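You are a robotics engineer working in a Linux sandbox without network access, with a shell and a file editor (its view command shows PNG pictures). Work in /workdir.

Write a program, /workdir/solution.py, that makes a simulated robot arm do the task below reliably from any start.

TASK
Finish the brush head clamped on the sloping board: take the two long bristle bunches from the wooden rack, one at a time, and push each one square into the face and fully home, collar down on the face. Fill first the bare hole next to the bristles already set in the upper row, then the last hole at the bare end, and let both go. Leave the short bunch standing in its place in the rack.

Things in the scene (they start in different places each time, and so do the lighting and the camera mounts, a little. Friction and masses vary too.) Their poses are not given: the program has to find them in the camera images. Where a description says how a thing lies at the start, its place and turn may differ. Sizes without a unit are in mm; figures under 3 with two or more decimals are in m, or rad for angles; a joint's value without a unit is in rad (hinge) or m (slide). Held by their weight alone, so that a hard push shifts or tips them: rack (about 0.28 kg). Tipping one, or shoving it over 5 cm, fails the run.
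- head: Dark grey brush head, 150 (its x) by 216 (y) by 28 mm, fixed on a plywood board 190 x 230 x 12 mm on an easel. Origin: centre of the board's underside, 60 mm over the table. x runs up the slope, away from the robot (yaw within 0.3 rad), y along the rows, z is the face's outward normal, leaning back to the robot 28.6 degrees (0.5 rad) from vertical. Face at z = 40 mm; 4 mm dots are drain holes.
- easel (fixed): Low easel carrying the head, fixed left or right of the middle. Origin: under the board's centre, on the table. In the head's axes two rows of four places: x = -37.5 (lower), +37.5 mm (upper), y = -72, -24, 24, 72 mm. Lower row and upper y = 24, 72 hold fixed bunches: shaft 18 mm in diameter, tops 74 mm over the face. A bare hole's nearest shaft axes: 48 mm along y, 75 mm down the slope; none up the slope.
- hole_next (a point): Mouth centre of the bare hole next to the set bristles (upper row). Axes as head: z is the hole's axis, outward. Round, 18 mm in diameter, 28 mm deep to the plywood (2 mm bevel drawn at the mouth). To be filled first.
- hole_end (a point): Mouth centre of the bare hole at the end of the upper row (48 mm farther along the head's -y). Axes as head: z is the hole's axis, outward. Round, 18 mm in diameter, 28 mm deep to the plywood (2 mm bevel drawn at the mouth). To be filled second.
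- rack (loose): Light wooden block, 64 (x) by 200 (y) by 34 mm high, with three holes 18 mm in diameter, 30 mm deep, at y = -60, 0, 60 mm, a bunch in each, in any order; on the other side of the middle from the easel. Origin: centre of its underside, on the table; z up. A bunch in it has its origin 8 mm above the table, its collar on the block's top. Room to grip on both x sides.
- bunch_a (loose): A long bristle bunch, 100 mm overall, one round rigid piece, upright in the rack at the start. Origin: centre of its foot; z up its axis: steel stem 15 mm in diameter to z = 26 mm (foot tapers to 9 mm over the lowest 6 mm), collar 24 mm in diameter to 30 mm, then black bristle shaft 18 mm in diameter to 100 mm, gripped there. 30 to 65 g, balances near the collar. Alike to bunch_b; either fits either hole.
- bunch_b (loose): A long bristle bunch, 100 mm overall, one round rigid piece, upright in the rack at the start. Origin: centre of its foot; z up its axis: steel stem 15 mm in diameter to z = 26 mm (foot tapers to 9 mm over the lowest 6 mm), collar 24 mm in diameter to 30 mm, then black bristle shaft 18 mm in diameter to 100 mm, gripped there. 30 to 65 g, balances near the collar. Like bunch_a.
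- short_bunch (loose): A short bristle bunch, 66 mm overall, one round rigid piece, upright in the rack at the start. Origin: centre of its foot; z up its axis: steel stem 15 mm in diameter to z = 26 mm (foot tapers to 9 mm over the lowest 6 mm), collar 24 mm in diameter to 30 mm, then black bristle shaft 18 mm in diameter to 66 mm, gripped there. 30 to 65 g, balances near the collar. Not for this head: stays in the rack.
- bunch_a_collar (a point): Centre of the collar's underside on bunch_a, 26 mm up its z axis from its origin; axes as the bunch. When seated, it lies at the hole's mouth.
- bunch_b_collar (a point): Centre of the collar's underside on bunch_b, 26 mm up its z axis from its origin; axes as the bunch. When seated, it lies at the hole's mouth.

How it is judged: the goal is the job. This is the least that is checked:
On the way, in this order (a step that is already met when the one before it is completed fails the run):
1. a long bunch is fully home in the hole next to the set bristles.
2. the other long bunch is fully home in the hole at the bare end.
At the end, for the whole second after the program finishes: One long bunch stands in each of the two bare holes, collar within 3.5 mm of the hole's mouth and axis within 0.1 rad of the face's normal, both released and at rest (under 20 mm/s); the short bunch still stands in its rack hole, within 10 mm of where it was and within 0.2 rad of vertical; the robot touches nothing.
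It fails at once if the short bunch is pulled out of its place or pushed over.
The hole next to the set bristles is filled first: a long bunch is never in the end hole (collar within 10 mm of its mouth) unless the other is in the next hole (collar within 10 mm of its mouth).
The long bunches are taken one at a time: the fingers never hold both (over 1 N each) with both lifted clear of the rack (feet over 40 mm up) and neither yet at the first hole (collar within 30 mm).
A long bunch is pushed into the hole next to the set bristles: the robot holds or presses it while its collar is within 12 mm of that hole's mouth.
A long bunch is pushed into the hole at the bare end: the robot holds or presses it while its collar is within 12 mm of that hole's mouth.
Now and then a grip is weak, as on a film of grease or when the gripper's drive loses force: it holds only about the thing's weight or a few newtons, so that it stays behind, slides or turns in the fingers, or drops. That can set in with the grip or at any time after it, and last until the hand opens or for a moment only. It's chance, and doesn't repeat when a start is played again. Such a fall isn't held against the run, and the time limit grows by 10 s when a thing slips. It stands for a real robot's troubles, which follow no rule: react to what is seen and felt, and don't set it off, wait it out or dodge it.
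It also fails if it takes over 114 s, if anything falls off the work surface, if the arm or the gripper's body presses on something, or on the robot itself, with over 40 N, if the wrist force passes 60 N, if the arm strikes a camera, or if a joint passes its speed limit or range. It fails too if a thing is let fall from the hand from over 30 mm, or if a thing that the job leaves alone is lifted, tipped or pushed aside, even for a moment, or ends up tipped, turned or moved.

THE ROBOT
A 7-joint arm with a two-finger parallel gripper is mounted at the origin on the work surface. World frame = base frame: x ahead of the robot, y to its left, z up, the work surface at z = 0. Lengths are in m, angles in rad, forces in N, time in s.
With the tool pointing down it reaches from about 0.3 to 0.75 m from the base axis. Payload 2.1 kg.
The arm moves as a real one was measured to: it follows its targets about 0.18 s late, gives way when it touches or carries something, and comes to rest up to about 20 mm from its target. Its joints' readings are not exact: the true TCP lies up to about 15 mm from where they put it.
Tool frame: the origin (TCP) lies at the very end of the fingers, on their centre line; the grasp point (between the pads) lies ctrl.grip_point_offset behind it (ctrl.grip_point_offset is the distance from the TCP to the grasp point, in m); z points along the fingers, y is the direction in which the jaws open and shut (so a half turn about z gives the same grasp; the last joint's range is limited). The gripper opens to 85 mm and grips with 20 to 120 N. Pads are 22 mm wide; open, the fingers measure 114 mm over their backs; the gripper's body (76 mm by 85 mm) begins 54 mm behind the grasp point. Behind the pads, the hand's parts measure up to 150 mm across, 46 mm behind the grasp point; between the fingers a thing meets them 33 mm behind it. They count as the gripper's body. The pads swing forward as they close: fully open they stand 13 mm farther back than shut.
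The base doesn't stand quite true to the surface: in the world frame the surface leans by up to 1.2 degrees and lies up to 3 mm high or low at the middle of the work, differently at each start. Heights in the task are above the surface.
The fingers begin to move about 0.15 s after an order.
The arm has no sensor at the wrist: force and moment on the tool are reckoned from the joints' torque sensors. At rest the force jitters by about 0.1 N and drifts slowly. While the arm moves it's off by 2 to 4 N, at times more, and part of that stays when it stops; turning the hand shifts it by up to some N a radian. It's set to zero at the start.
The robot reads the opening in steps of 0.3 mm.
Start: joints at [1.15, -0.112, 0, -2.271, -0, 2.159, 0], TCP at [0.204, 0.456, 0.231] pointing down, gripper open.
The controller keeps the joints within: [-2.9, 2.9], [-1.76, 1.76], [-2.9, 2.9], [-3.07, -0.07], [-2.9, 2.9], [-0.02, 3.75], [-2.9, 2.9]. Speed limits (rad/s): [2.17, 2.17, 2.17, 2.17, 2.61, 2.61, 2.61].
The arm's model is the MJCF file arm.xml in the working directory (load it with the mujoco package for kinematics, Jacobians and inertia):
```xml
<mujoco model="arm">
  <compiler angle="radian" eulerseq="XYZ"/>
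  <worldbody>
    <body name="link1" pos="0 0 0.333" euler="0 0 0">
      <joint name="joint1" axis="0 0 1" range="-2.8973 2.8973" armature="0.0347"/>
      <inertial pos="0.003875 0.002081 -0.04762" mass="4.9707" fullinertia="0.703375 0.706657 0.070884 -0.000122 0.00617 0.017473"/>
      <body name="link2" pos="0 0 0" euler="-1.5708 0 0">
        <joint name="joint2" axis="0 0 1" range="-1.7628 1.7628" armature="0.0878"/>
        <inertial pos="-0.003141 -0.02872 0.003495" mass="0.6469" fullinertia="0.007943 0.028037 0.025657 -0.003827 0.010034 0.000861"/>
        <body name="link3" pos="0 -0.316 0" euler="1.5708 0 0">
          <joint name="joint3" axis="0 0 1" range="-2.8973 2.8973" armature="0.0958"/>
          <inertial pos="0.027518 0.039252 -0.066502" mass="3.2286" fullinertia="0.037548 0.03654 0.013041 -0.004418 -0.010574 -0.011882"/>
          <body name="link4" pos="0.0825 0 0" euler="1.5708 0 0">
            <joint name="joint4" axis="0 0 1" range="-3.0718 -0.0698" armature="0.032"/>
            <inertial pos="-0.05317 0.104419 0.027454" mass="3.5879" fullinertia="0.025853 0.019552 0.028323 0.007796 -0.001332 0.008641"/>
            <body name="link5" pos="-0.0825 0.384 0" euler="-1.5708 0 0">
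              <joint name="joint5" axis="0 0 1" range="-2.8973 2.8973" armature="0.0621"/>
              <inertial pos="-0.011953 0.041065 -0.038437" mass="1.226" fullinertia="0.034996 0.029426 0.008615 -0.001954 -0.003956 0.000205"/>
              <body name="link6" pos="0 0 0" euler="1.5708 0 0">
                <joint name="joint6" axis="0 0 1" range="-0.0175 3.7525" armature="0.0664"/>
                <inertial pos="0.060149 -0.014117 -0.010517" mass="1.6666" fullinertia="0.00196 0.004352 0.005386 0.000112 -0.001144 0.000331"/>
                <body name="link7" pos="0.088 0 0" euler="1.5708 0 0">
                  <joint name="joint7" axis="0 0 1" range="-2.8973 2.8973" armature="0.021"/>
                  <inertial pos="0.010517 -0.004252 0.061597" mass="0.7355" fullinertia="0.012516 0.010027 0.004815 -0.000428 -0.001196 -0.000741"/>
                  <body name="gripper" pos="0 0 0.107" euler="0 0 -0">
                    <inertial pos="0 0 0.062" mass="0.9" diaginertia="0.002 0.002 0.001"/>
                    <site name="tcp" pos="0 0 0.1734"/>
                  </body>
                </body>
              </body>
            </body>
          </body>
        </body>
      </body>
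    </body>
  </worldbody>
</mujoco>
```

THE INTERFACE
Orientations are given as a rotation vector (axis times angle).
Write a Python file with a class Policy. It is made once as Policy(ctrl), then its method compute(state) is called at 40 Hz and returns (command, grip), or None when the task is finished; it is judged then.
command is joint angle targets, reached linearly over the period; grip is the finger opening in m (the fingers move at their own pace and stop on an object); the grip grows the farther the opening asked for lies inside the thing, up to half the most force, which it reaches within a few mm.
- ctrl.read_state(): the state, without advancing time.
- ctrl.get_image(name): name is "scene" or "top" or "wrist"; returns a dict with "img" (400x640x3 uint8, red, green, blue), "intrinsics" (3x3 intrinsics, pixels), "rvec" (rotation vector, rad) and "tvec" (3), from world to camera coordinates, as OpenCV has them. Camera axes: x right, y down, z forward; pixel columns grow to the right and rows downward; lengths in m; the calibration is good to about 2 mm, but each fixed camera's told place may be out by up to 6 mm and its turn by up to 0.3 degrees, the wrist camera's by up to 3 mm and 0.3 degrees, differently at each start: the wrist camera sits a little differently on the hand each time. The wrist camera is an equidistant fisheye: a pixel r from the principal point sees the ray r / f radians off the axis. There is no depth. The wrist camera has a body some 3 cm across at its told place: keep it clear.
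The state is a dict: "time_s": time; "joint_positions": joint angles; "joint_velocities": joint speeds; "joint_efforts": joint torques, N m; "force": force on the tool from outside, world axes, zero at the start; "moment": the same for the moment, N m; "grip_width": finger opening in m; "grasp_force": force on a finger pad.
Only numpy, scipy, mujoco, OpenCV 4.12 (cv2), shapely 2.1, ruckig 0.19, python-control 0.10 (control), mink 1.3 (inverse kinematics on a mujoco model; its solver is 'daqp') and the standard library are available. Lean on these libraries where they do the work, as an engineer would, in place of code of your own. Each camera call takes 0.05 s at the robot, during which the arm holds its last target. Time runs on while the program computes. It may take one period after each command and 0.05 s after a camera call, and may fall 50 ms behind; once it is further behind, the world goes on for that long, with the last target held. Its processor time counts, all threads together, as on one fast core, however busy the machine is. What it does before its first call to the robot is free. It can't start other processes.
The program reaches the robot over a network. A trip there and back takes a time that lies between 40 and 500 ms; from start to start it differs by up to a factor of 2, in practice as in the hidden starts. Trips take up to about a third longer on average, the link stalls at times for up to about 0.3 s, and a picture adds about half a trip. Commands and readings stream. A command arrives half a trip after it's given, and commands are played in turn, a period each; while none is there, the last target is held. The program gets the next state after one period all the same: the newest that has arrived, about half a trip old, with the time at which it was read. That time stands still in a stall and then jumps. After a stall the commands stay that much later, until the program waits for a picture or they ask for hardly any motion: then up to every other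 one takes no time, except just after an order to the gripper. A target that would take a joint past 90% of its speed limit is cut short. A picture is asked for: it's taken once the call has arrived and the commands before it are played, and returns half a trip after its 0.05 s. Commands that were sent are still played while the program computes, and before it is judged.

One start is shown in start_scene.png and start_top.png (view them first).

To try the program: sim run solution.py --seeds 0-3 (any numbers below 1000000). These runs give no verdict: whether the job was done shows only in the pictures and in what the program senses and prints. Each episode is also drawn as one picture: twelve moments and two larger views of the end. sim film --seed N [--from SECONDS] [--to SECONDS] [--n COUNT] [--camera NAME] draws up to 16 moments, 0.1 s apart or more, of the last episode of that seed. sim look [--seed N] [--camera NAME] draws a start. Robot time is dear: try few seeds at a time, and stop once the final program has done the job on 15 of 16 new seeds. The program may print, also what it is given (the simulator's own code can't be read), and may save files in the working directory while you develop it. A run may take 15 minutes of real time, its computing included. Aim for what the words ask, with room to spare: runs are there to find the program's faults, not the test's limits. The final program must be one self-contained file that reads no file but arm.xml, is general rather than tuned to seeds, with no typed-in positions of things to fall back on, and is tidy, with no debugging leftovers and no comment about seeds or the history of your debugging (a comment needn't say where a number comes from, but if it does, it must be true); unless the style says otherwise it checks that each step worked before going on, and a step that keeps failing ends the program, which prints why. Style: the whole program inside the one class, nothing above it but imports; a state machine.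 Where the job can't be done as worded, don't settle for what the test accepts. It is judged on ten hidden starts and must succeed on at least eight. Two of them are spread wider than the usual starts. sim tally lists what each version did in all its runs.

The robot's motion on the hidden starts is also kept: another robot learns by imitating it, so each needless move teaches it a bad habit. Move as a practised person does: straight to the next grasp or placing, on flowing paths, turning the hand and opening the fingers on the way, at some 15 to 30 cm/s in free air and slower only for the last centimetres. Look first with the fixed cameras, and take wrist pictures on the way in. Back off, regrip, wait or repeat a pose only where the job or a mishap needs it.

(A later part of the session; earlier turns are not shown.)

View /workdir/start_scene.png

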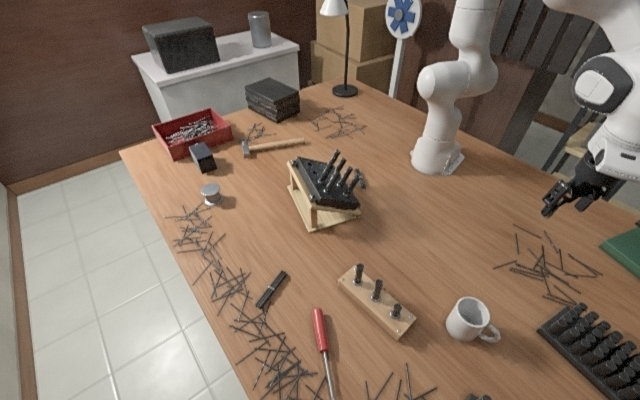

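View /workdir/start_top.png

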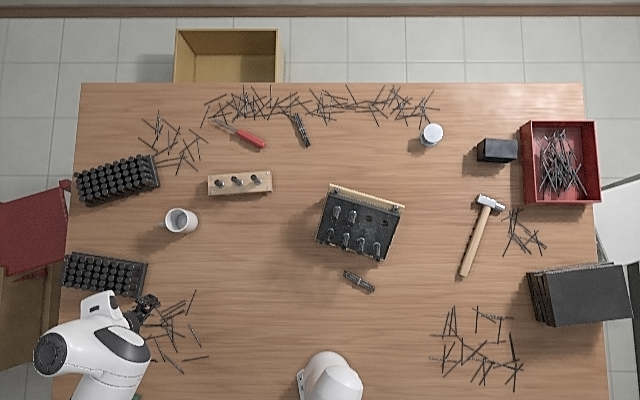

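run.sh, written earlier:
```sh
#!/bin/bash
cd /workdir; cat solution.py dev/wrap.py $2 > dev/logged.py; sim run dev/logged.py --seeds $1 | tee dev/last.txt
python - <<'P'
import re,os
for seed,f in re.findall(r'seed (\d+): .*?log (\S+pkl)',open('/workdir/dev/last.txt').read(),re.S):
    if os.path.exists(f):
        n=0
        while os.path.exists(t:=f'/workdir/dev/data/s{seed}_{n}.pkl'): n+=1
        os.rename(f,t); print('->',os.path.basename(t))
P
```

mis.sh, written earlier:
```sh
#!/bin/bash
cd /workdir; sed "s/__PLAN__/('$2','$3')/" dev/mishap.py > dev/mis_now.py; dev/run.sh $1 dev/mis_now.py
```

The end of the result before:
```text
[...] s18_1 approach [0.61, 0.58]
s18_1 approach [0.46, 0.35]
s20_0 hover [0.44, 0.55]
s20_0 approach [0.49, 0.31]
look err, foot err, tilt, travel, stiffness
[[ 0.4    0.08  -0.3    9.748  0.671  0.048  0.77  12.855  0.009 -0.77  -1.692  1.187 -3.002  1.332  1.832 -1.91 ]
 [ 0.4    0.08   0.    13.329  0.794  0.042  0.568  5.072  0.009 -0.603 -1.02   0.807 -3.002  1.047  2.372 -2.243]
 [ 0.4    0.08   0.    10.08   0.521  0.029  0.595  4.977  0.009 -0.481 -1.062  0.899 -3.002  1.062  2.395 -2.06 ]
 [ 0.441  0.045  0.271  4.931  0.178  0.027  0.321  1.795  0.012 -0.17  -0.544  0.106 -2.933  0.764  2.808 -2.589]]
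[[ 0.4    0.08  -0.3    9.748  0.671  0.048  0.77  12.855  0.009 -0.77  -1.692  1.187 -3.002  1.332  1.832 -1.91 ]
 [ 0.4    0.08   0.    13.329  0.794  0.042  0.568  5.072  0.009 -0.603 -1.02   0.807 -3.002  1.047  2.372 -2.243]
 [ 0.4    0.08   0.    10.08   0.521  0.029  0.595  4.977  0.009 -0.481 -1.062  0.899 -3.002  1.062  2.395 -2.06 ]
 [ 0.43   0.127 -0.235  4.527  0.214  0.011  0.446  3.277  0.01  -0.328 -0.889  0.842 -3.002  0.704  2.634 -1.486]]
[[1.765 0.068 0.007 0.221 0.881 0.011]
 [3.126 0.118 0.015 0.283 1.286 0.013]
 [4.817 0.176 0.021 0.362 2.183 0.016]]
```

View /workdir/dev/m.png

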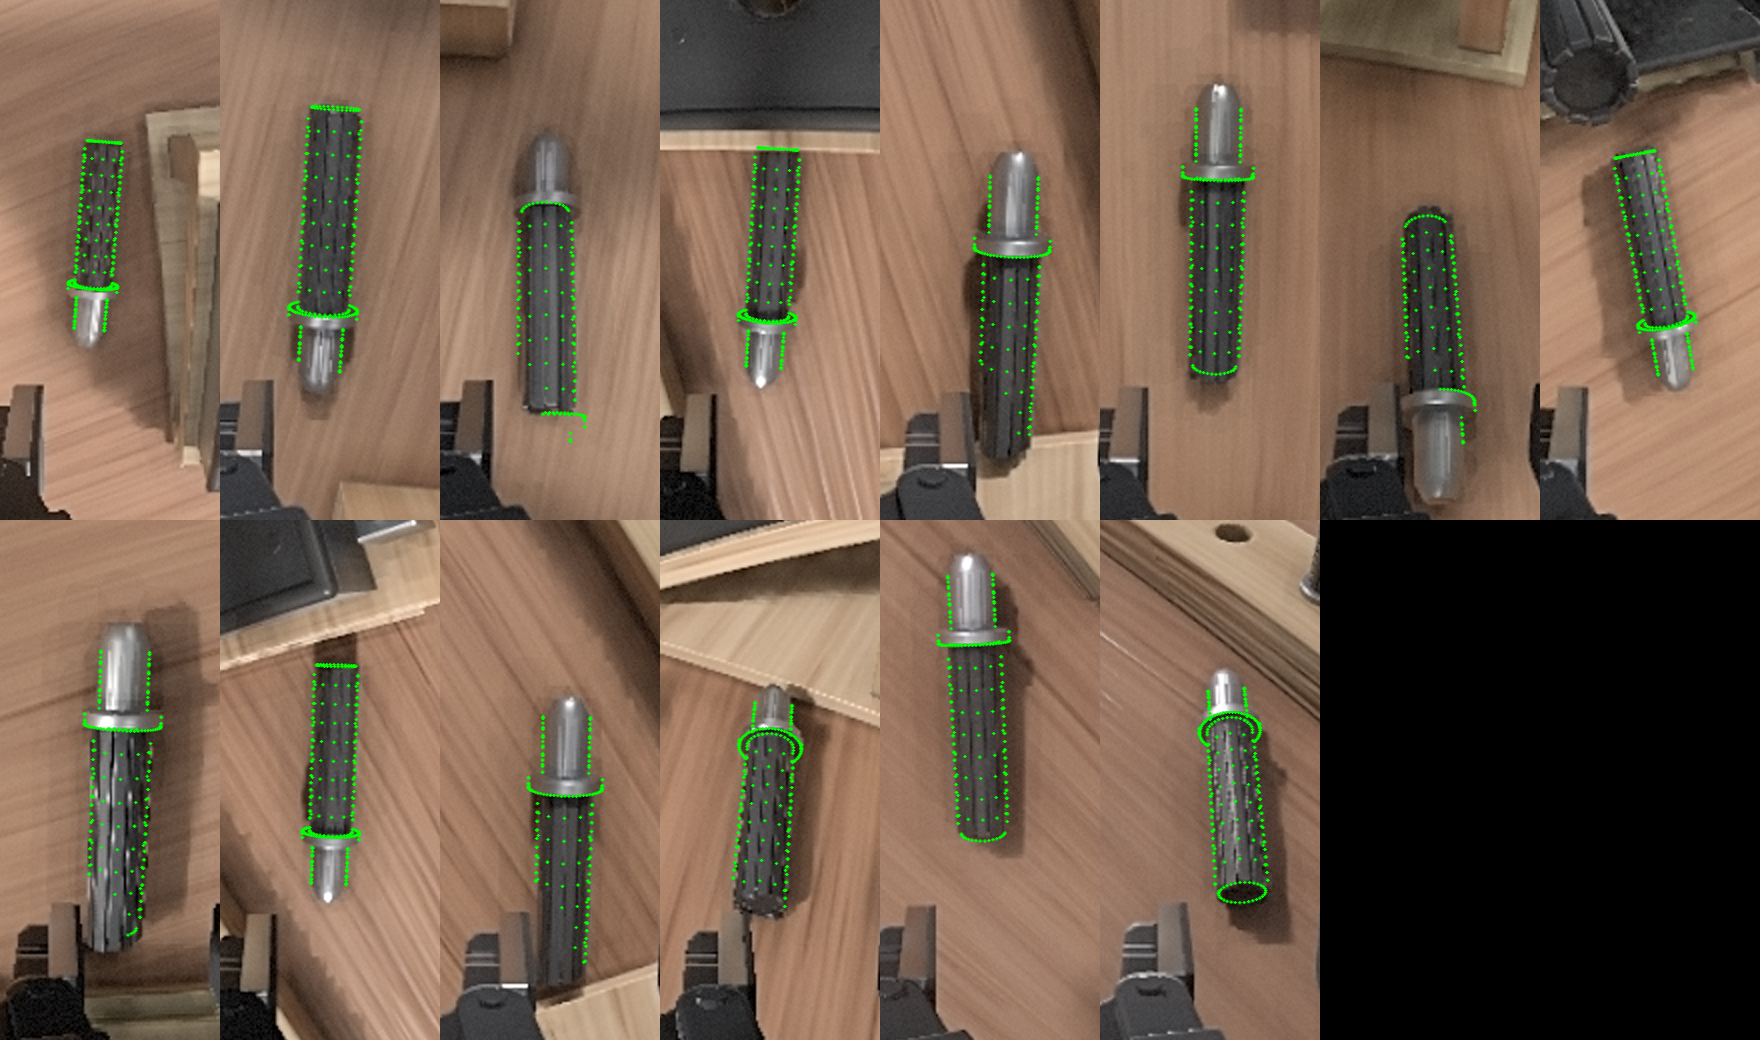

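```bash
cd /workdir && cat -n solution.py | sed -n 1,480p
```

```bash
cd /workdir && cat -n solution.py | sed -n 480,1000p
```

```bash
cd /workdir && cat dev/run.sh dev/mis.sh dev/wrap.py; ls dev; sim tally | tail -40
```

```text
     1	from types import SimpleNamespace
     2	
     3	import cv2
     4	import mink
     5	import mujoco
     6	import numpy as np
     7	from scipy.ndimage import convolve1d
     8	from scipy.spatial.transform import Rotation
     9	
    10	
    11	class Policy:
    12	    """Sets the two long bristle bunches from the rack into the brush head.
    13	
    14	    A state machine. Each state is a generator that yields once per control period and returns
    15	    the name of the next state:
    16	
    17	        survey -> reach -> grasp -> close -> carry -> aim -> insert -> release -> (reach ...) -> inspect
    18	
    19	    A bunch that leaves the fingers leads to recover, and from there to reach (it is back in the
    20	    rack), inspect (it may be in the hole) or seek -> hover -> approach -> grasp (it lies on the
    21	    table). A lying bunch is taken and inserted aslant, by way of relay if it lies awkwardly.
    22	
    23	    Things are found by fitting their edges to the pictures. Whatever the hand touches is measured
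    24	    with the wrist camera first, so that the errors of the joint readings cancel. Poses are 4 x 4
    25	    matrices, lengths are in m.
    26	    """
    27	
    28	    # Bunch, along its axis from the foot.
    29	    LONG, SHORT, STEM, COLLAR_TOP = 0.100, 0.066, 0.026, 0.030
    30	    SHAFT_R, COLLAR_R, STEM_R, SHAFT_MIDDLE = 0.009, 0.012, 0.0075, 0.065
    31	    LYING_PITCH = (COLLAR_R - SHAFT_R) / (LONG - COLLAR_TOP)  # resting on its collar and its tips
    32	    # Rack and head, in their own axes.
    33	    RACK_HALF, RACK_TOP, RACK_FOOT, SLOTS = (0.032, 0.100), 0.034, 0.008, (-0.060, 0.0, 0.060)
    34	    HEAD_HALF, BOARD_HALF, BOARD_TOP, FACE = (0.075, 0.108), (0.095, 0.115), 0.012, 0.040
    35	    HEAD_HEIGHT, SLOPE, HOLE_R = 0.060, 0.5, 0.009
    36	    HOLES = ((0.0375, -0.024), (0.0375, -0.072))
    37	    SET_BUNCHES = ((0.0375, 0.024), (0.0375, 0.072), (-0.0375, -0.072), (-0.0375, -0.024),
    38	                   (-0.0375, 0.024), (-0.0375, 0.072))
    39	    WORK_AREA = ((0.20, 0.90), (-0.55, 0.55))
    40	    # Picture channels, and the row below which the hand fills the wrist picture.
    41	    BRIGHT, YELLOW, WARM = 0, 1, 2
    42	    HAND_ROW = 275
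    43	    # Hand: openings, how far the fingers reach down a shaft, and the least force of a sound grip.
    44	    OPEN, LET_GO, GRIP_DEPTH, FIRM = 0.046, 0.032, 0.042, 20.0
    45	    # Grips on a lying bunch, as (slant, distance from its foot): to insert it, and to move it.
    46	    INSERTING_GRIP = (0.75, 0.078)
    47	    MOVING_GRIPS = [(slant, along) for slant in (1.57, -1.57, 2.2, -2.2, 1.0, -1.0) for along in (0.05, 0.075, 0.09)]
    48	    PAD_HALF, CAMERA_AT = 0.011, (-0.068, 0.022, -0.143)
    49	    # Arm: gains of its impedance control (in the joints and at the flange), joint friction, and
    50	    # the steady torques and the weight at the hand (N) that it does not make up for by itself.
    51	    JOINT_STIFFNESS = np.array([40, 30, 50, 25, 35, 25, 10.0])
    52	    JOINT_DAMPING = np.array([4, 6, 5, 5, 3, 2, 1.0])
    53	    FLANGE_STIFFNESS = np.array([400, 400, 400, 15, 15, 15.0])
    54	    FLANGE_DAMPING = np.array([37, 37, 37, 2, 2, 2.0])
    55	    FRICTION = np.array([0.69, 0.95, 0.52, 0.95, 0.80, 0.50, 0.48])
    56	    STEADY_TORQUE = np.array([-0.27, 0, -0.25, 0.05, 0.03, 0, 0])
    57	    HAND_WEIGHT = 3.0
    58	    # Motion: times in s, tool speeds in m/s, joint speed in rad/s.
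    59	    PERIOD, BLEND = 0.025, 0.45
    60	    FAST, NEAR, SLOW, JOINT_SPEED = 0.28, 0.12, 0.045, 1.2
    61	    STAND_OFF, OVERTRAVEL, BLOCKED_FORCE = 0.045, 0.006, 18.0
    62	
    63	    def __init__(self, ctrl):
    64	        self.ctrl = ctrl
    65	        spec = mujoco.MjSpec.from_file("arm.xml")
    66	        spec.body("gripper").add_site(name="foot", pos=(0, 0, 0.2), quat=(0, 0, 1, 0))  # set by solve
    67	        self.model = spec.compile()
    68	        self.model.jnt_range[:] += (0.07, -0.07)
    69	        self.data = mujoco.MjData(self.model)
    70	        self.posture = mink.Configuration(self.model)
    71	        self.limits = [mink.ConfigurationLimit(self.model)]
    72	        self.foot_task = mink.FrameTask("foot", "site", 1.0, (0.05, 0.05, 0.01))
    73	        self.posture_task = mink.PostureTask(self.model, 1.0)
    74	
    75	        self.states = {state.__name__: state for state in (
    76	            self.survey, self.reach, self.grasp, self.close, self.carry, self.aim, self.insert, self.release,
    77	            self.inspect, self.regrip, self.recover, self.seek, self.hover, self.approach, self.relay)}
    78	        self.state, self.steps, self.tries = "survey", None, {}
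    79	
    80	        self.reading = None             # newest state of the robot
    81	        self.reference = None           # joint angles where the arm is meant to be
    82	        self.command, self.opening = None, self.OPEN
    83	        self.bias = self.STEADY_TORQUE.copy()
    84	        self.direction = np.zeros(7)    # the way each joint last moved, against its friction
    85	        self.way_out = []               # legs that clear the hand before its next journey
    86	        self.home = self.first_top = self.mount = None
    87	        self.mount_error = np.eye(4)
    88	
    89	        self.head = self.rack = self.bunch = None
    90	        self.head_seen_from = None      # tool pose at the last wrist measurement of the head
    91	        self.top_error = np.eye(4)      # takes a pose from the top camera to the wrist camera's
    92	        self.lengths = self.slot = None
    93	        self.slot_empty = False         # known: the bunch being worked on has left the rack
    94	        self.roll = 0.0                 # turn of the hand about an upright bunch
    95	        self.in_hand = self.grip()      # the bunch in tool axes, as it is or is about to be held
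    96	        self.lying_grip = None          # the grip chosen for a bunch on the table
    97	        self.filled, self.pushed, self.sure = 0, False, False
    98	
    99	    def compute(self, state):
   100	        self.reading = state
   101	        while self.state != "end":
   102	            self.steps = self.steps or self.states[self.state]()
   103	            try:
   104	                next(self.steps)
   105	                return self.command, self.opening
   106	            except StopIteration as finished:
   107	                self.state, self.steps = finished.value, None
   108	        return None
   109	
   110	    def give_up(self, reason):
   111	        print(f"Stopped: {reason}.")
   112	        return "end"
   113	
   114	    def retry(self, state, reason):
   115	        """Go to state after a failed check, unless that check keeps failing."""
   116	        self.tries[reason] = self.tries.get(reason, 0) + 1
   117	        if self.tries[reason] > 3:
   118	            return self.give_up(reason)
   119	        print(f"Trying again: {reason}.")
   120	        return state
   121	
   122	    # ---------------------------------------------------------------- states of the job
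   123	
   124	    def survey(self):
   125	        """Find the head, the rack and the short bunch with the fixed cameras."""
   126	        self.home = self.reference = self.command = np.array(self.reading["joint_positions"])
   127	        top = self.first_top = self.fixed_view("top")
   128	        self.head = self.find_head(top)
   129	        self.rack = None if self.head is None else self.find_rack(top, self.head)
   130	        if self.rack is None:
   131	            yield
   132	            return self.retry("survey", "the top camera does not find the head and the rack")
   133	        scene = self.fixed_view("scene")
   134	        rack, _ = self.search(scene, self.rack, lambda eye: self.rack_model(eye, [self.SHORT] * 3),
   135	                              self.shifts((0.028, 0.028, 0), 0.002))
   136	        self.mark_short(np.argmax([self.shortness(top, self.rack, y) - 3 * self.tallness(scene, rack, y)
   137	                                   for y in self.SLOTS]))
   138	        # Jaws across the rows, and the camera on the rack's side: joint 7 then stays mid-range.
   139	        self.roll = np.pi / 2 * np.sign(self.rack[1, 3] - self.head[1, 3])
   140	        return "reach"
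   141	
   142	    def reach(self):
   143	        """Go over the long bunch that is nearest the head, and measure it."""
   144	        self.slot = min((i for i in range(3) if self.lengths[i] == self.LONG),
   145	                        key=lambda i: np.linalg.norm((self.in_slot(i) - self.head)[:3, 3]))
   146	        self.in_hand, self.lying_grip = self.grip(), None
   147	        grip = self.holding_at(self.in_slot(self.slot), self.roll)
   148	        yield from self.travel(self.choose_posture(self.backed(grip, self.GRIP_DEPTH + 0.04), grip)[1], self.OPEN)
   149	
   150	        first = self.mount is None
   151	        view = self.wrist_view()
   152	        if first:
   153	            self.calibrate(view)
   154	        rack, share = self.track(view, self.rack, lambda eye: self.rack_model(eye, self.lengths), 0.02)
   155	        if share < 0.35:
   156	            return self.retry("reach", "the wrist camera does not find the rack")
   157	        if first:
   158	            self.top_error = self.frame(rack[:3, 3] - self.rack[:3, 3])
   159	            self.head = self.top_error @ self.head
   160	        self.rack = rack
   161	        if self.shortness(view, rack, self.SLOTS[self.slot]) > 0.25 and None not in self.lengths:
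   162	            self.mark_short(self.slot)
   163	            return self.retry("reach", "the bunch under the hand is the short one")
   164	        self.bunch, evidence = self.find_in_rack(view)
   165	        self.slot_empty = evidence < 0.4
   166	        if self.slot_empty:
   167	            self.lengths[self.slot] = None
   168	            return self.retry("seek", "the bunch is not in its place in the rack")
   169	        return "grasp"
   170	
   171	    def grasp(self):
   172	        """Take the measured bunch in the way that in_hand says."""
   173	        self.settle()
   174	        grip = self.placing(self.bunch)
   175	        legs = [(self.backed(grip, self.GRIP_DEPTH + 0.005), self.NEAR)]
   176	        # Beside a lying bunch the fingertips come down gently on the table.
   177	        legs += [(self.backed(grip, -self.OVERTRAVEL), self.SLOW) if self.lying_grip else (grip, self.NEAR)]
   178	        yield from self.follow(legs, closing=0.0)
   179	        return "close"
   180	
   181	    def close(self):
   182	        """Feel whether the closing fingers have the bunch, and firmly."""
   183	        yield from self.wait(2.0, lambda: self.reading["grip_width"] < 2 * self.SHAFT_R + 0.001)
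   184	        yield from self.wait(0.4, self.firm)
   185	        if not self.holding():
   186	            return self.retry("recover", "the fingers missed the bunch")
   187	        if not self.firm():
   188	            return self.retry("regrip", "the grip is weak")
   189	        if self.lying_grip:
   190	            return "carry" if self.lying_grip == self.INSERTING_GRIP else "relay"
   191	        held = np.linalg.inv(self.tool_pose(self.reading["joint_positions"])) @ self.bunch
   192	        self.in_hand = self.frame(held[:3, 3] * (1, 0, 1), (0, np.arctan2(held[0, 2], held[2, 2]), 0))
   193	        self.lengths[self.slot] = None
   194	        return "insert" if self.off_axis(self.hole(), self.bunch) < 0.005 else "carry"
   195	
   196	    def carry(self):
   197	        """Lift the bunch clear and take it to just before its hole."""
   198	        plan = self.plan_insertion()
   199	        if plan is None:
   200	            return self.give_up("the arm cannot bring the bunch to the hole")
   201	        self.way_out, low = self.lifting(), self.tool_pose(self.reference)[2, 3]
   202	
   203	        def going_well():
   204	            # A grip that weakens while the stem is still in the rack is better taken again.
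   205	            return self.holding() and (self.firm() or self.tool_pose(self.reference)[2, 3] > low + 0.016)
   206	
   207	        if (yield from self.travel(plan, guard=going_well)):
   208	            return "aim"
   209	        return self.retry("regrip", "the grip is weak") if self.holding() else self.retry("recover", "the bunch slipped out")
   210	
   211	    def aim(self):
   212	        """Measure the hole, and whether the bunch has moved in the fingers."""
   213	        view = self.wrist_view()
   214	        if not self.holding():
   215	            return self.retry("recover", "the bunch slipped out")
   216	        self.slot_empty = True
   217	        self.check_in_hand(view)
   218	        if not self.measure_head(view):
   219	            yield from self.follow([(self.frame(0.01 * self.head[:3, 2]) @ self.tool_pose(self.reference), self.NEAR)])
   220	            return self.retry("aim", "the wrist camera does not find the head")
   221	        self.settle()
   222	        return "insert"
   223	
   224	    def insert(self):
   225	        """Push the bunch home: the target runs on past the seat, and the soft arm presses."""
   226	        missed = "the bunch did not enter the hole"
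   227	        hole, axis = self.hole(), self.head[:3, 2]
   228	        # The place of the foot is least certain along the pads, so further tries vary that.
   229	        sideways = np.cross(self.tool_pose(self.reference)[:3, 1], axis) * (0, 0.004, -0.004, 0)[self.tries.get(missed, 0)]
   230	
   231	        def foot_at(height):
   232	            return self.placing(self.frame(sideways + height * axis) @ hole)
   233	
   234	        legs = [(foot_at(0.012), 0.08)] if self.collar_height() > self.STEM else []
   235	        free_force = np.array(self.reading["force"])
   236	
   237	        def resistance():
   238	            return (self.reading["force"] - free_force) @ axis
   239	
   240	        if not (yield from self.follow(legs + [(foot_at(-self.STEM - self.OVERTRAVEL), self.SLOW)],
   241	                                       lambda: self.holding() and resistance() < self.BLOCKED_FORCE)):
   242	            self.relax()
   243	            yield
   244	        view = self.wrist_view()
   245	        if not self.holding():
   246	            return self.retry("recover", "the bunch slipped out")
   247	        moved = self.check_in_hand(view)
   248	        height = self.collar_height()
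   249	        if height > 0.016 or self.off_axis(hole, view.tool @ self.in_hand @ self.frame((0, 0, self.STEM))) > 0.008:
   250	            self.relax()
   251	            back = self.frame((self.STAND_OFF + self.STEM - height) * axis) @ self.tool_pose(self.reference)
   252	            yield from self.follow([(back, self.NEAR)])
   253	            return self.retry("aim", missed)
   254	        self.pushed = height < 0.010
   255	        self.sure = abs(height) < 0.004 and resistance() > 3 and not moved
   256	        return "release"
   257	
   258	    def release(self):
   259	        """Let go. A first bunch that was felt to seat at the right depth needs no further look."""
   260	        self.relax()
   261	        self.opening = self.LET_GO
   262	        yield from self.wait(0.2)
   263	        self.way_out = [(self.backed(self.tool_pose(self.reference), self.GRIP_DEPTH + 0.03), 0.15)]
   264	        return self.next_hole() if self.sure and self.filled == 0 else "inspect"
   265	
   266	    def inspect(self):
   267	        """Withdraw, and see that the bunch stands in the hole by itself."""
   268	        yield from self.follow(self.way_out)
   269	        self.way_out = []
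   270	        view = self.wrist_view()
   271	        if self.reading["grip_width"] < self.LET_GO - 0.004:
   272	            return self.give_up("the fingers do not open")
   273	        self.measure_head(view)
   274	        self.bunch, evidence = self.find_in_hole(view)
   275	        if evidence < 0.43:
   276	            return self.retry("seek", "the bunch is not in the hole")
   277	        if self.pushed and (np.linalg.inv(self.hole()) @ self.bunch)[2, 3] + self.STEM < 0.009:
   278	            return self.next_hole()
   279	        self.in_hand, self.lying_grip = self.in_hand if self.aslant() else self.grip(), None
   280	        return self.retry("grasp", "the bunch is not pushed home")
   281	
   282	    def next_hole(self):
   283	        self.filled, self.pushed, self.tries = self.filled + 1, False, {}
   284	        if self.filled < len(self.HOLES):
   285	            return "reach"
   286	        print("Both long bunches are home.")
   287	        return "end"
   288	
   289	    # ------------------------------------------------------------- states after a mishap
   290	
   291	    def regrip(self):
   292	        """Set the bunch down where it was, and close the fingers on it afresh."""
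   293	        yield from self.follow([(self.placing(self.bunch), self.NEAR)])
   294	        self.opening = self.LET_GO
   295	        yield from self.wait(1.5, lambda: self.reading["grip_width"] > 0.026)
   296	        self.opening = 0.0
   297	        return "close"
   298	
   299	    def recover(self):
   300	        """The hand is empty: look first where the bunch was when it was last felt."""
   301	        last_felt = self.tool_pose(self.reading["joint_positions"]) @ self.in_hand
   302	        self.opening, self.pushed = self.OPEN, False
   303	        yield from self.wait(0.1)
   304	        if self.off_axis(self.hole(), last_felt) < 0.02:
   305	            clear = self.LONG - self.STEM + 0.03 - (np.linalg.inv(self.hole()) @ self.tool_pose(self.reference))[2, 3]
   306	            self.way_out = [(self.frame(max(clear, 0) * self.head[:3, 2]) @ self.tool_pose(self.reference), self.NEAR)]
   307	            return "inspect"
   308	        tool = self.tool_pose(self.reference)
   309	        self.way_out = [(self.frame((0, 0, max(0.15 - tool[2, 3], 0))) @ tool, 0.2)]
   310	        near_slot = self.off_axis(self.in_slot(self.slot), last_felt) < 0.08
   311	        return self.back_to_slot() if near_slot and not self.slot_empty else "seek"
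   312	
   313	    def back_to_slot(self):
   314	        self.lengths[self.slot] = self.LONG
   315	        return "reach"
   316	
   317	    def seek(self):
   318	        """Clear the top camera's view, and find what has come to lie on the table."""
   319	        yield from self.travel(np.r_[self.home[:6], self.reference[6]], self.OPEN)
   320	        bunch = self.find_fallen(self.fixed_view("top"))
   321	        if bunch is None:
   322	            return self.give_up("the fallen bunch is not on the open table") if self.slot_empty else self.back_to_slot()
   323	        self.bunch, self.slot_empty = bunch, True
   324	        return "hover"
   325	
   326	    def hover(self):
   327	        """Measure the lying bunch from above, and see which end is its foot."""
   328	        middle, obstacles = self.bunch @ self.frame((0, 0, self.SHAFT_MIDDLE)), self.obstacles()
   329	        looks = [middle @ self.frame(rotvec=(turn, 0, 0)) @ np.linalg.inv(self.grip(np.pi / 2, 0.03, -height))
   330	                 for height in (0.09, 0.13, 0.18, 0.24) for turn in (0, np.pi)]
   331	        looks = [pose for pose in looks if self.clearance(pose, obstacles) > 0.025][:2]
   332	        yield from self.travel(min((self.choose_posture(pose, self.backed(pose, -0.02)) for pose in looks),
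   333	                                   key=lambda option: option[0])[1])
   334	        self.bunch, evidence = self.find_lying(self.wrist_view(), (0, np.pi), 0.03)
   335	        return "approach" if evidence > 0.3 else self.retry("seek", "the wrist camera does not find the fallen bunch")
   336	
   337	    def approach(self):
   338	        """Choose a grip on the lying bunch, go to just before it and measure once more."""
   339	        obstacles = self.obstacles()
   340	        for lying_grip in [self.INSERTING_GRIP] + self.MOVING_GRIPS:
   341	            plan = self.plan_pickup(self.bunch, lying_grip, obstacles)
   342	            if plan is not None:
   343	                break
   344	        else:
   345	            return self.give_up("there is no room to take the fallen bunch")
   346	        self.in_hand, self.lying_grip = self.table_grip(*lying_grip), lying_grip
   347	        yield from self.travel(plan, self.LET_GO)
   348	        self.bunch, evidence = self.find_lying(self.wrist_view(), (0,), 0.015)
   349	        return "grasp" if evidence > 0.3 else self.retry("seek", "the wrist camera does not find the fallen bunch")
   350	
   351	    def relay(self):
   352	        """Lay the bunch down again where the inserting grip has room."""
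   353	        obstacles = self.obstacles()
   354	        for place in self.bare_places():
   355	            if self.plan_pickup(place, self.INSERTING_GRIP, obstacles, 0.015) is not None:
   356	                plan = self.plan_pickup(place, self.lying_grip, obstacles, 0.015)
   357	                if plan is not None:
   358	                    break
   359	        else:
   360	            self.opening = self.LET_GO
   361	            yield from self.wait(0.3)
   362	            return self.give_up("there is no place to lay the fallen bunch")
   363	        self.way_out = self.lifting()
   364	        if not (yield from self.travel(plan, guard=self.holding)):
   365	            return self.retry("recover", "the bunch slipped out")
   366	        down = self.placing(place)
   367	        yield from self.follow([(self.backed(down, 0.015), self.NEAR), (self.backed(down, -self.OVERTRAVEL), self.SLOW)])
   368	        self.opening, self.bunch = self.LET_GO, place
   369	        yield from self.wait(0.3)
   370	        self.way_out = [(self.backed(down, 0.05), self.NEAR)]
   371	        return self.retry("approach", "the fallen bunch lay awkwardly")
   372	
   373	    # ------------------------------------------------------------------ places and grips
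   374	
   375	    @staticmethod
   376	    def frame(position=(0, 0, 0), rotvec=(0, 0, 0)):
   377	        pose = np.eye(4)
   378	        pose[:3, :3] = cv2.Rodrigues(np.array(rotvec, float))[0]
   379	        pose[:3, 3] = position
   380	        return pose
   381	
   382	    @staticmethod
   383	    def apply(pose, points):
   384	        return np.asarray(points) @ pose[:3, :3].T + pose[:3, 3]
   385	
   386	    @staticmethod
   387	    def off_axis(place, pose):
   388	        """Distance of pose's origin from the z axis of place."""
   389	        return np.linalg.norm((np.linalg.inv(place) @ pose)[:2, 3])
   390	
   391	    def backed(self, tool, distance):
   392	        return tool @ self.frame((0, 0, -distance))
   393	
   394	    def hole(self):
   395	        return self.head @ self.frame((*self.HOLES[self.filled], self.FACE))
   396	
   397	    def in_slot(self, slot):
   398	        return self.rack @ self.frame((0, self.SLOTS[slot], self.RACK_FOOT))
   399	
   400	    def mark_short(self, slot):
   401	        self.lengths = [self.SHORT if i == slot else self.LONG for i in range(3)]
   402	
   403	    def grip(self, slant=0.0, along=LONG - GRIP_DEPTH, depth=0.0):
   404	        """A bunch in tool axes: turned by slant from the fingers' line, with the point that is
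   405	        along from its foot lying depth behind the fingertips."""
   406	        return self.frame((0, 0, -depth), (0, np.pi - slant, 0)) @ self.frame((0, 0, -along))
   407	
   408	    def aslant(self):
   409	        return -self.in_hand[2, 2] < np.cos(0.5)
   410	
   411	    def holding_at(self, place, roll):
   412	        """Tool pose that has the bunch at place, with the hand turned about it by roll."""
   413	        return place @ self.frame(rotvec=(0, 0, roll)) @ np.linalg.inv(self.in_hand)
   414	
   415	    def placing(self, place):
   416	        """Tool pose, turned least from the present one, that has the bunch at place."""
   417	        tool = self.tool_pose(self.reference)
   418	        turn = Rotation.align_vectors(place[:3, 2], tool[:3, :3] @ self.in_hand[:3, 2])[0]
   419	        tool[:3, :3] = turn.as_matrix() @ tool[:3, :3]
   420	        tool[:3, 3] = place[:3, 3] - tool[:3, :3] @ self.in_hand[:3, 3]
   421	        return tool
   422	
   423	    def holding(self):
   424	        return 0.012 < self.reading["grip_width"] < 0.026
   425	
   426	    def firm(self):
   427	        return self.reading["grasp_force"] > self.FIRM
   428	
   429	    def collar_height(self):
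   430	        """How far the held bunch's collar is above the mouth of the hole."""
   431	        bunch = np.linalg.inv(self.hole()) @ self.tool_pose(self.reading["joint_positions"]) @ self.in_hand
   432	        return self.apply(bunch, (0, 0, self.STEM))[2]
   433	
   434	    def lifting(self):
   435	        """Legs straight up, far enough to free a bunch from the rack even if it slides."""
   436	        tool, up = self.tool_pose(self.reference), self.rack[:3, 2]
   437	        return [(self.frame(0.03 * up) @ tool, self.NEAR), (self.frame(0.09 * up) @ tool, self.FAST)]
   438	
   439	    def plan_insertion(self):
   440	        """Joint angles before the hole. A bunch held aslant needs a search for the hand's side."""
   441	        before, seat = (self.hole() @ self.frame((0, 0, z)) for z in (self.STAND_OFF, -self.STEM))
   442	        if not self.aslant():
   443	            return self.choose_posture(self.holding_at(before, self.roll), self.holding_at(seat, self.roll))[1]
   444	        obstacles, options = self.obstacles(), []
   445	        for roll in np.arange(16) * np.pi / 8:
   446	            start, end = self.holding_at(before, roll), self.holding_at(seat, roll)
   447	            room = min(self.clearance(pose, obstacles, self.LET_GO) for pose in (start, end))
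   448	            if room > 0.004:
   449	                cost, q, error = self.choose_posture(start, end)
   450	                if error < 0.004:
   451	                    options.append((cost - 60 * min(room, 0.02), q))
   452	        return min(options, key=lambda option: option[0])[1] if options else None
   453	
   454	    def table_grip(self, slant, along):
   455	        """The grip on a lying bunch in which the lowest corner of the fingers meets the table."""
   456	        axis_height = self.COLLAR_R - self.LYING_PITCH * (along - self.STEM)
   457	        return self.grip(slant, along, (axis_height - self.PAD_HALF * abs(np.cos(slant))) / abs(np.sin(slant)))
   458	
   459	    def plan_pickup(self, bunch, lying_grip, obstacles, room=0.002):
   460	        """Joint angles from which the hand goes straight to a grip on a lying bunch, if it can."""
   461	        grip = bunch @ self.frame(rotvec=(0, 0, np.pi * (lying_grip[0] < 0))) @ np.linalg.inv(self.table_grip(*lying_grip))
   462	        if min(self.clearance(self.backed(grip, back), obstacles, self.LET_GO) for back in (0, 0.04, 0.08)) < room:
   463	            return None
   464	        start = self.backed(grip, 0.08)
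   465	        _, q, error = self.choose_posture(start, grip)
   466	        return q if error < 0.004 and self.pose_error(q, start) < 0.012 else None
   467	
   468	    # --------------------------------------------------------------------- keeping clear
   469	
   470	    def obstacles(self, headroom=0.0):
   471	        """Centres of balls, 10 mm in radius, that fill the easel, the rack and their bunches."""
   472	        def slab(half, z):
   473	            x, y = (np.linspace(0.01 - h, h - 0.01, round(h / 0.009)) for h in half)
   474	            return np.stack(np.meshgrid(x, y, [z - 0.01]), -1).reshape(-1, 3)
   475	
   476	        def shaft(x, y, low, high):
   477	            return [(x, y, z) for z in np.arange(high + headroom - 0.01, low, -0.01)]
   478	
   479	        board = self.apply(self.head, slab(self.BOARD_HALF, self.BOARD_TOP))
   480	        head = [slab(self.HEAD_HALF, self.FACE)] + [shaft(*place, self.FACE, self.FACE + self.LONG - self.STEM)
```

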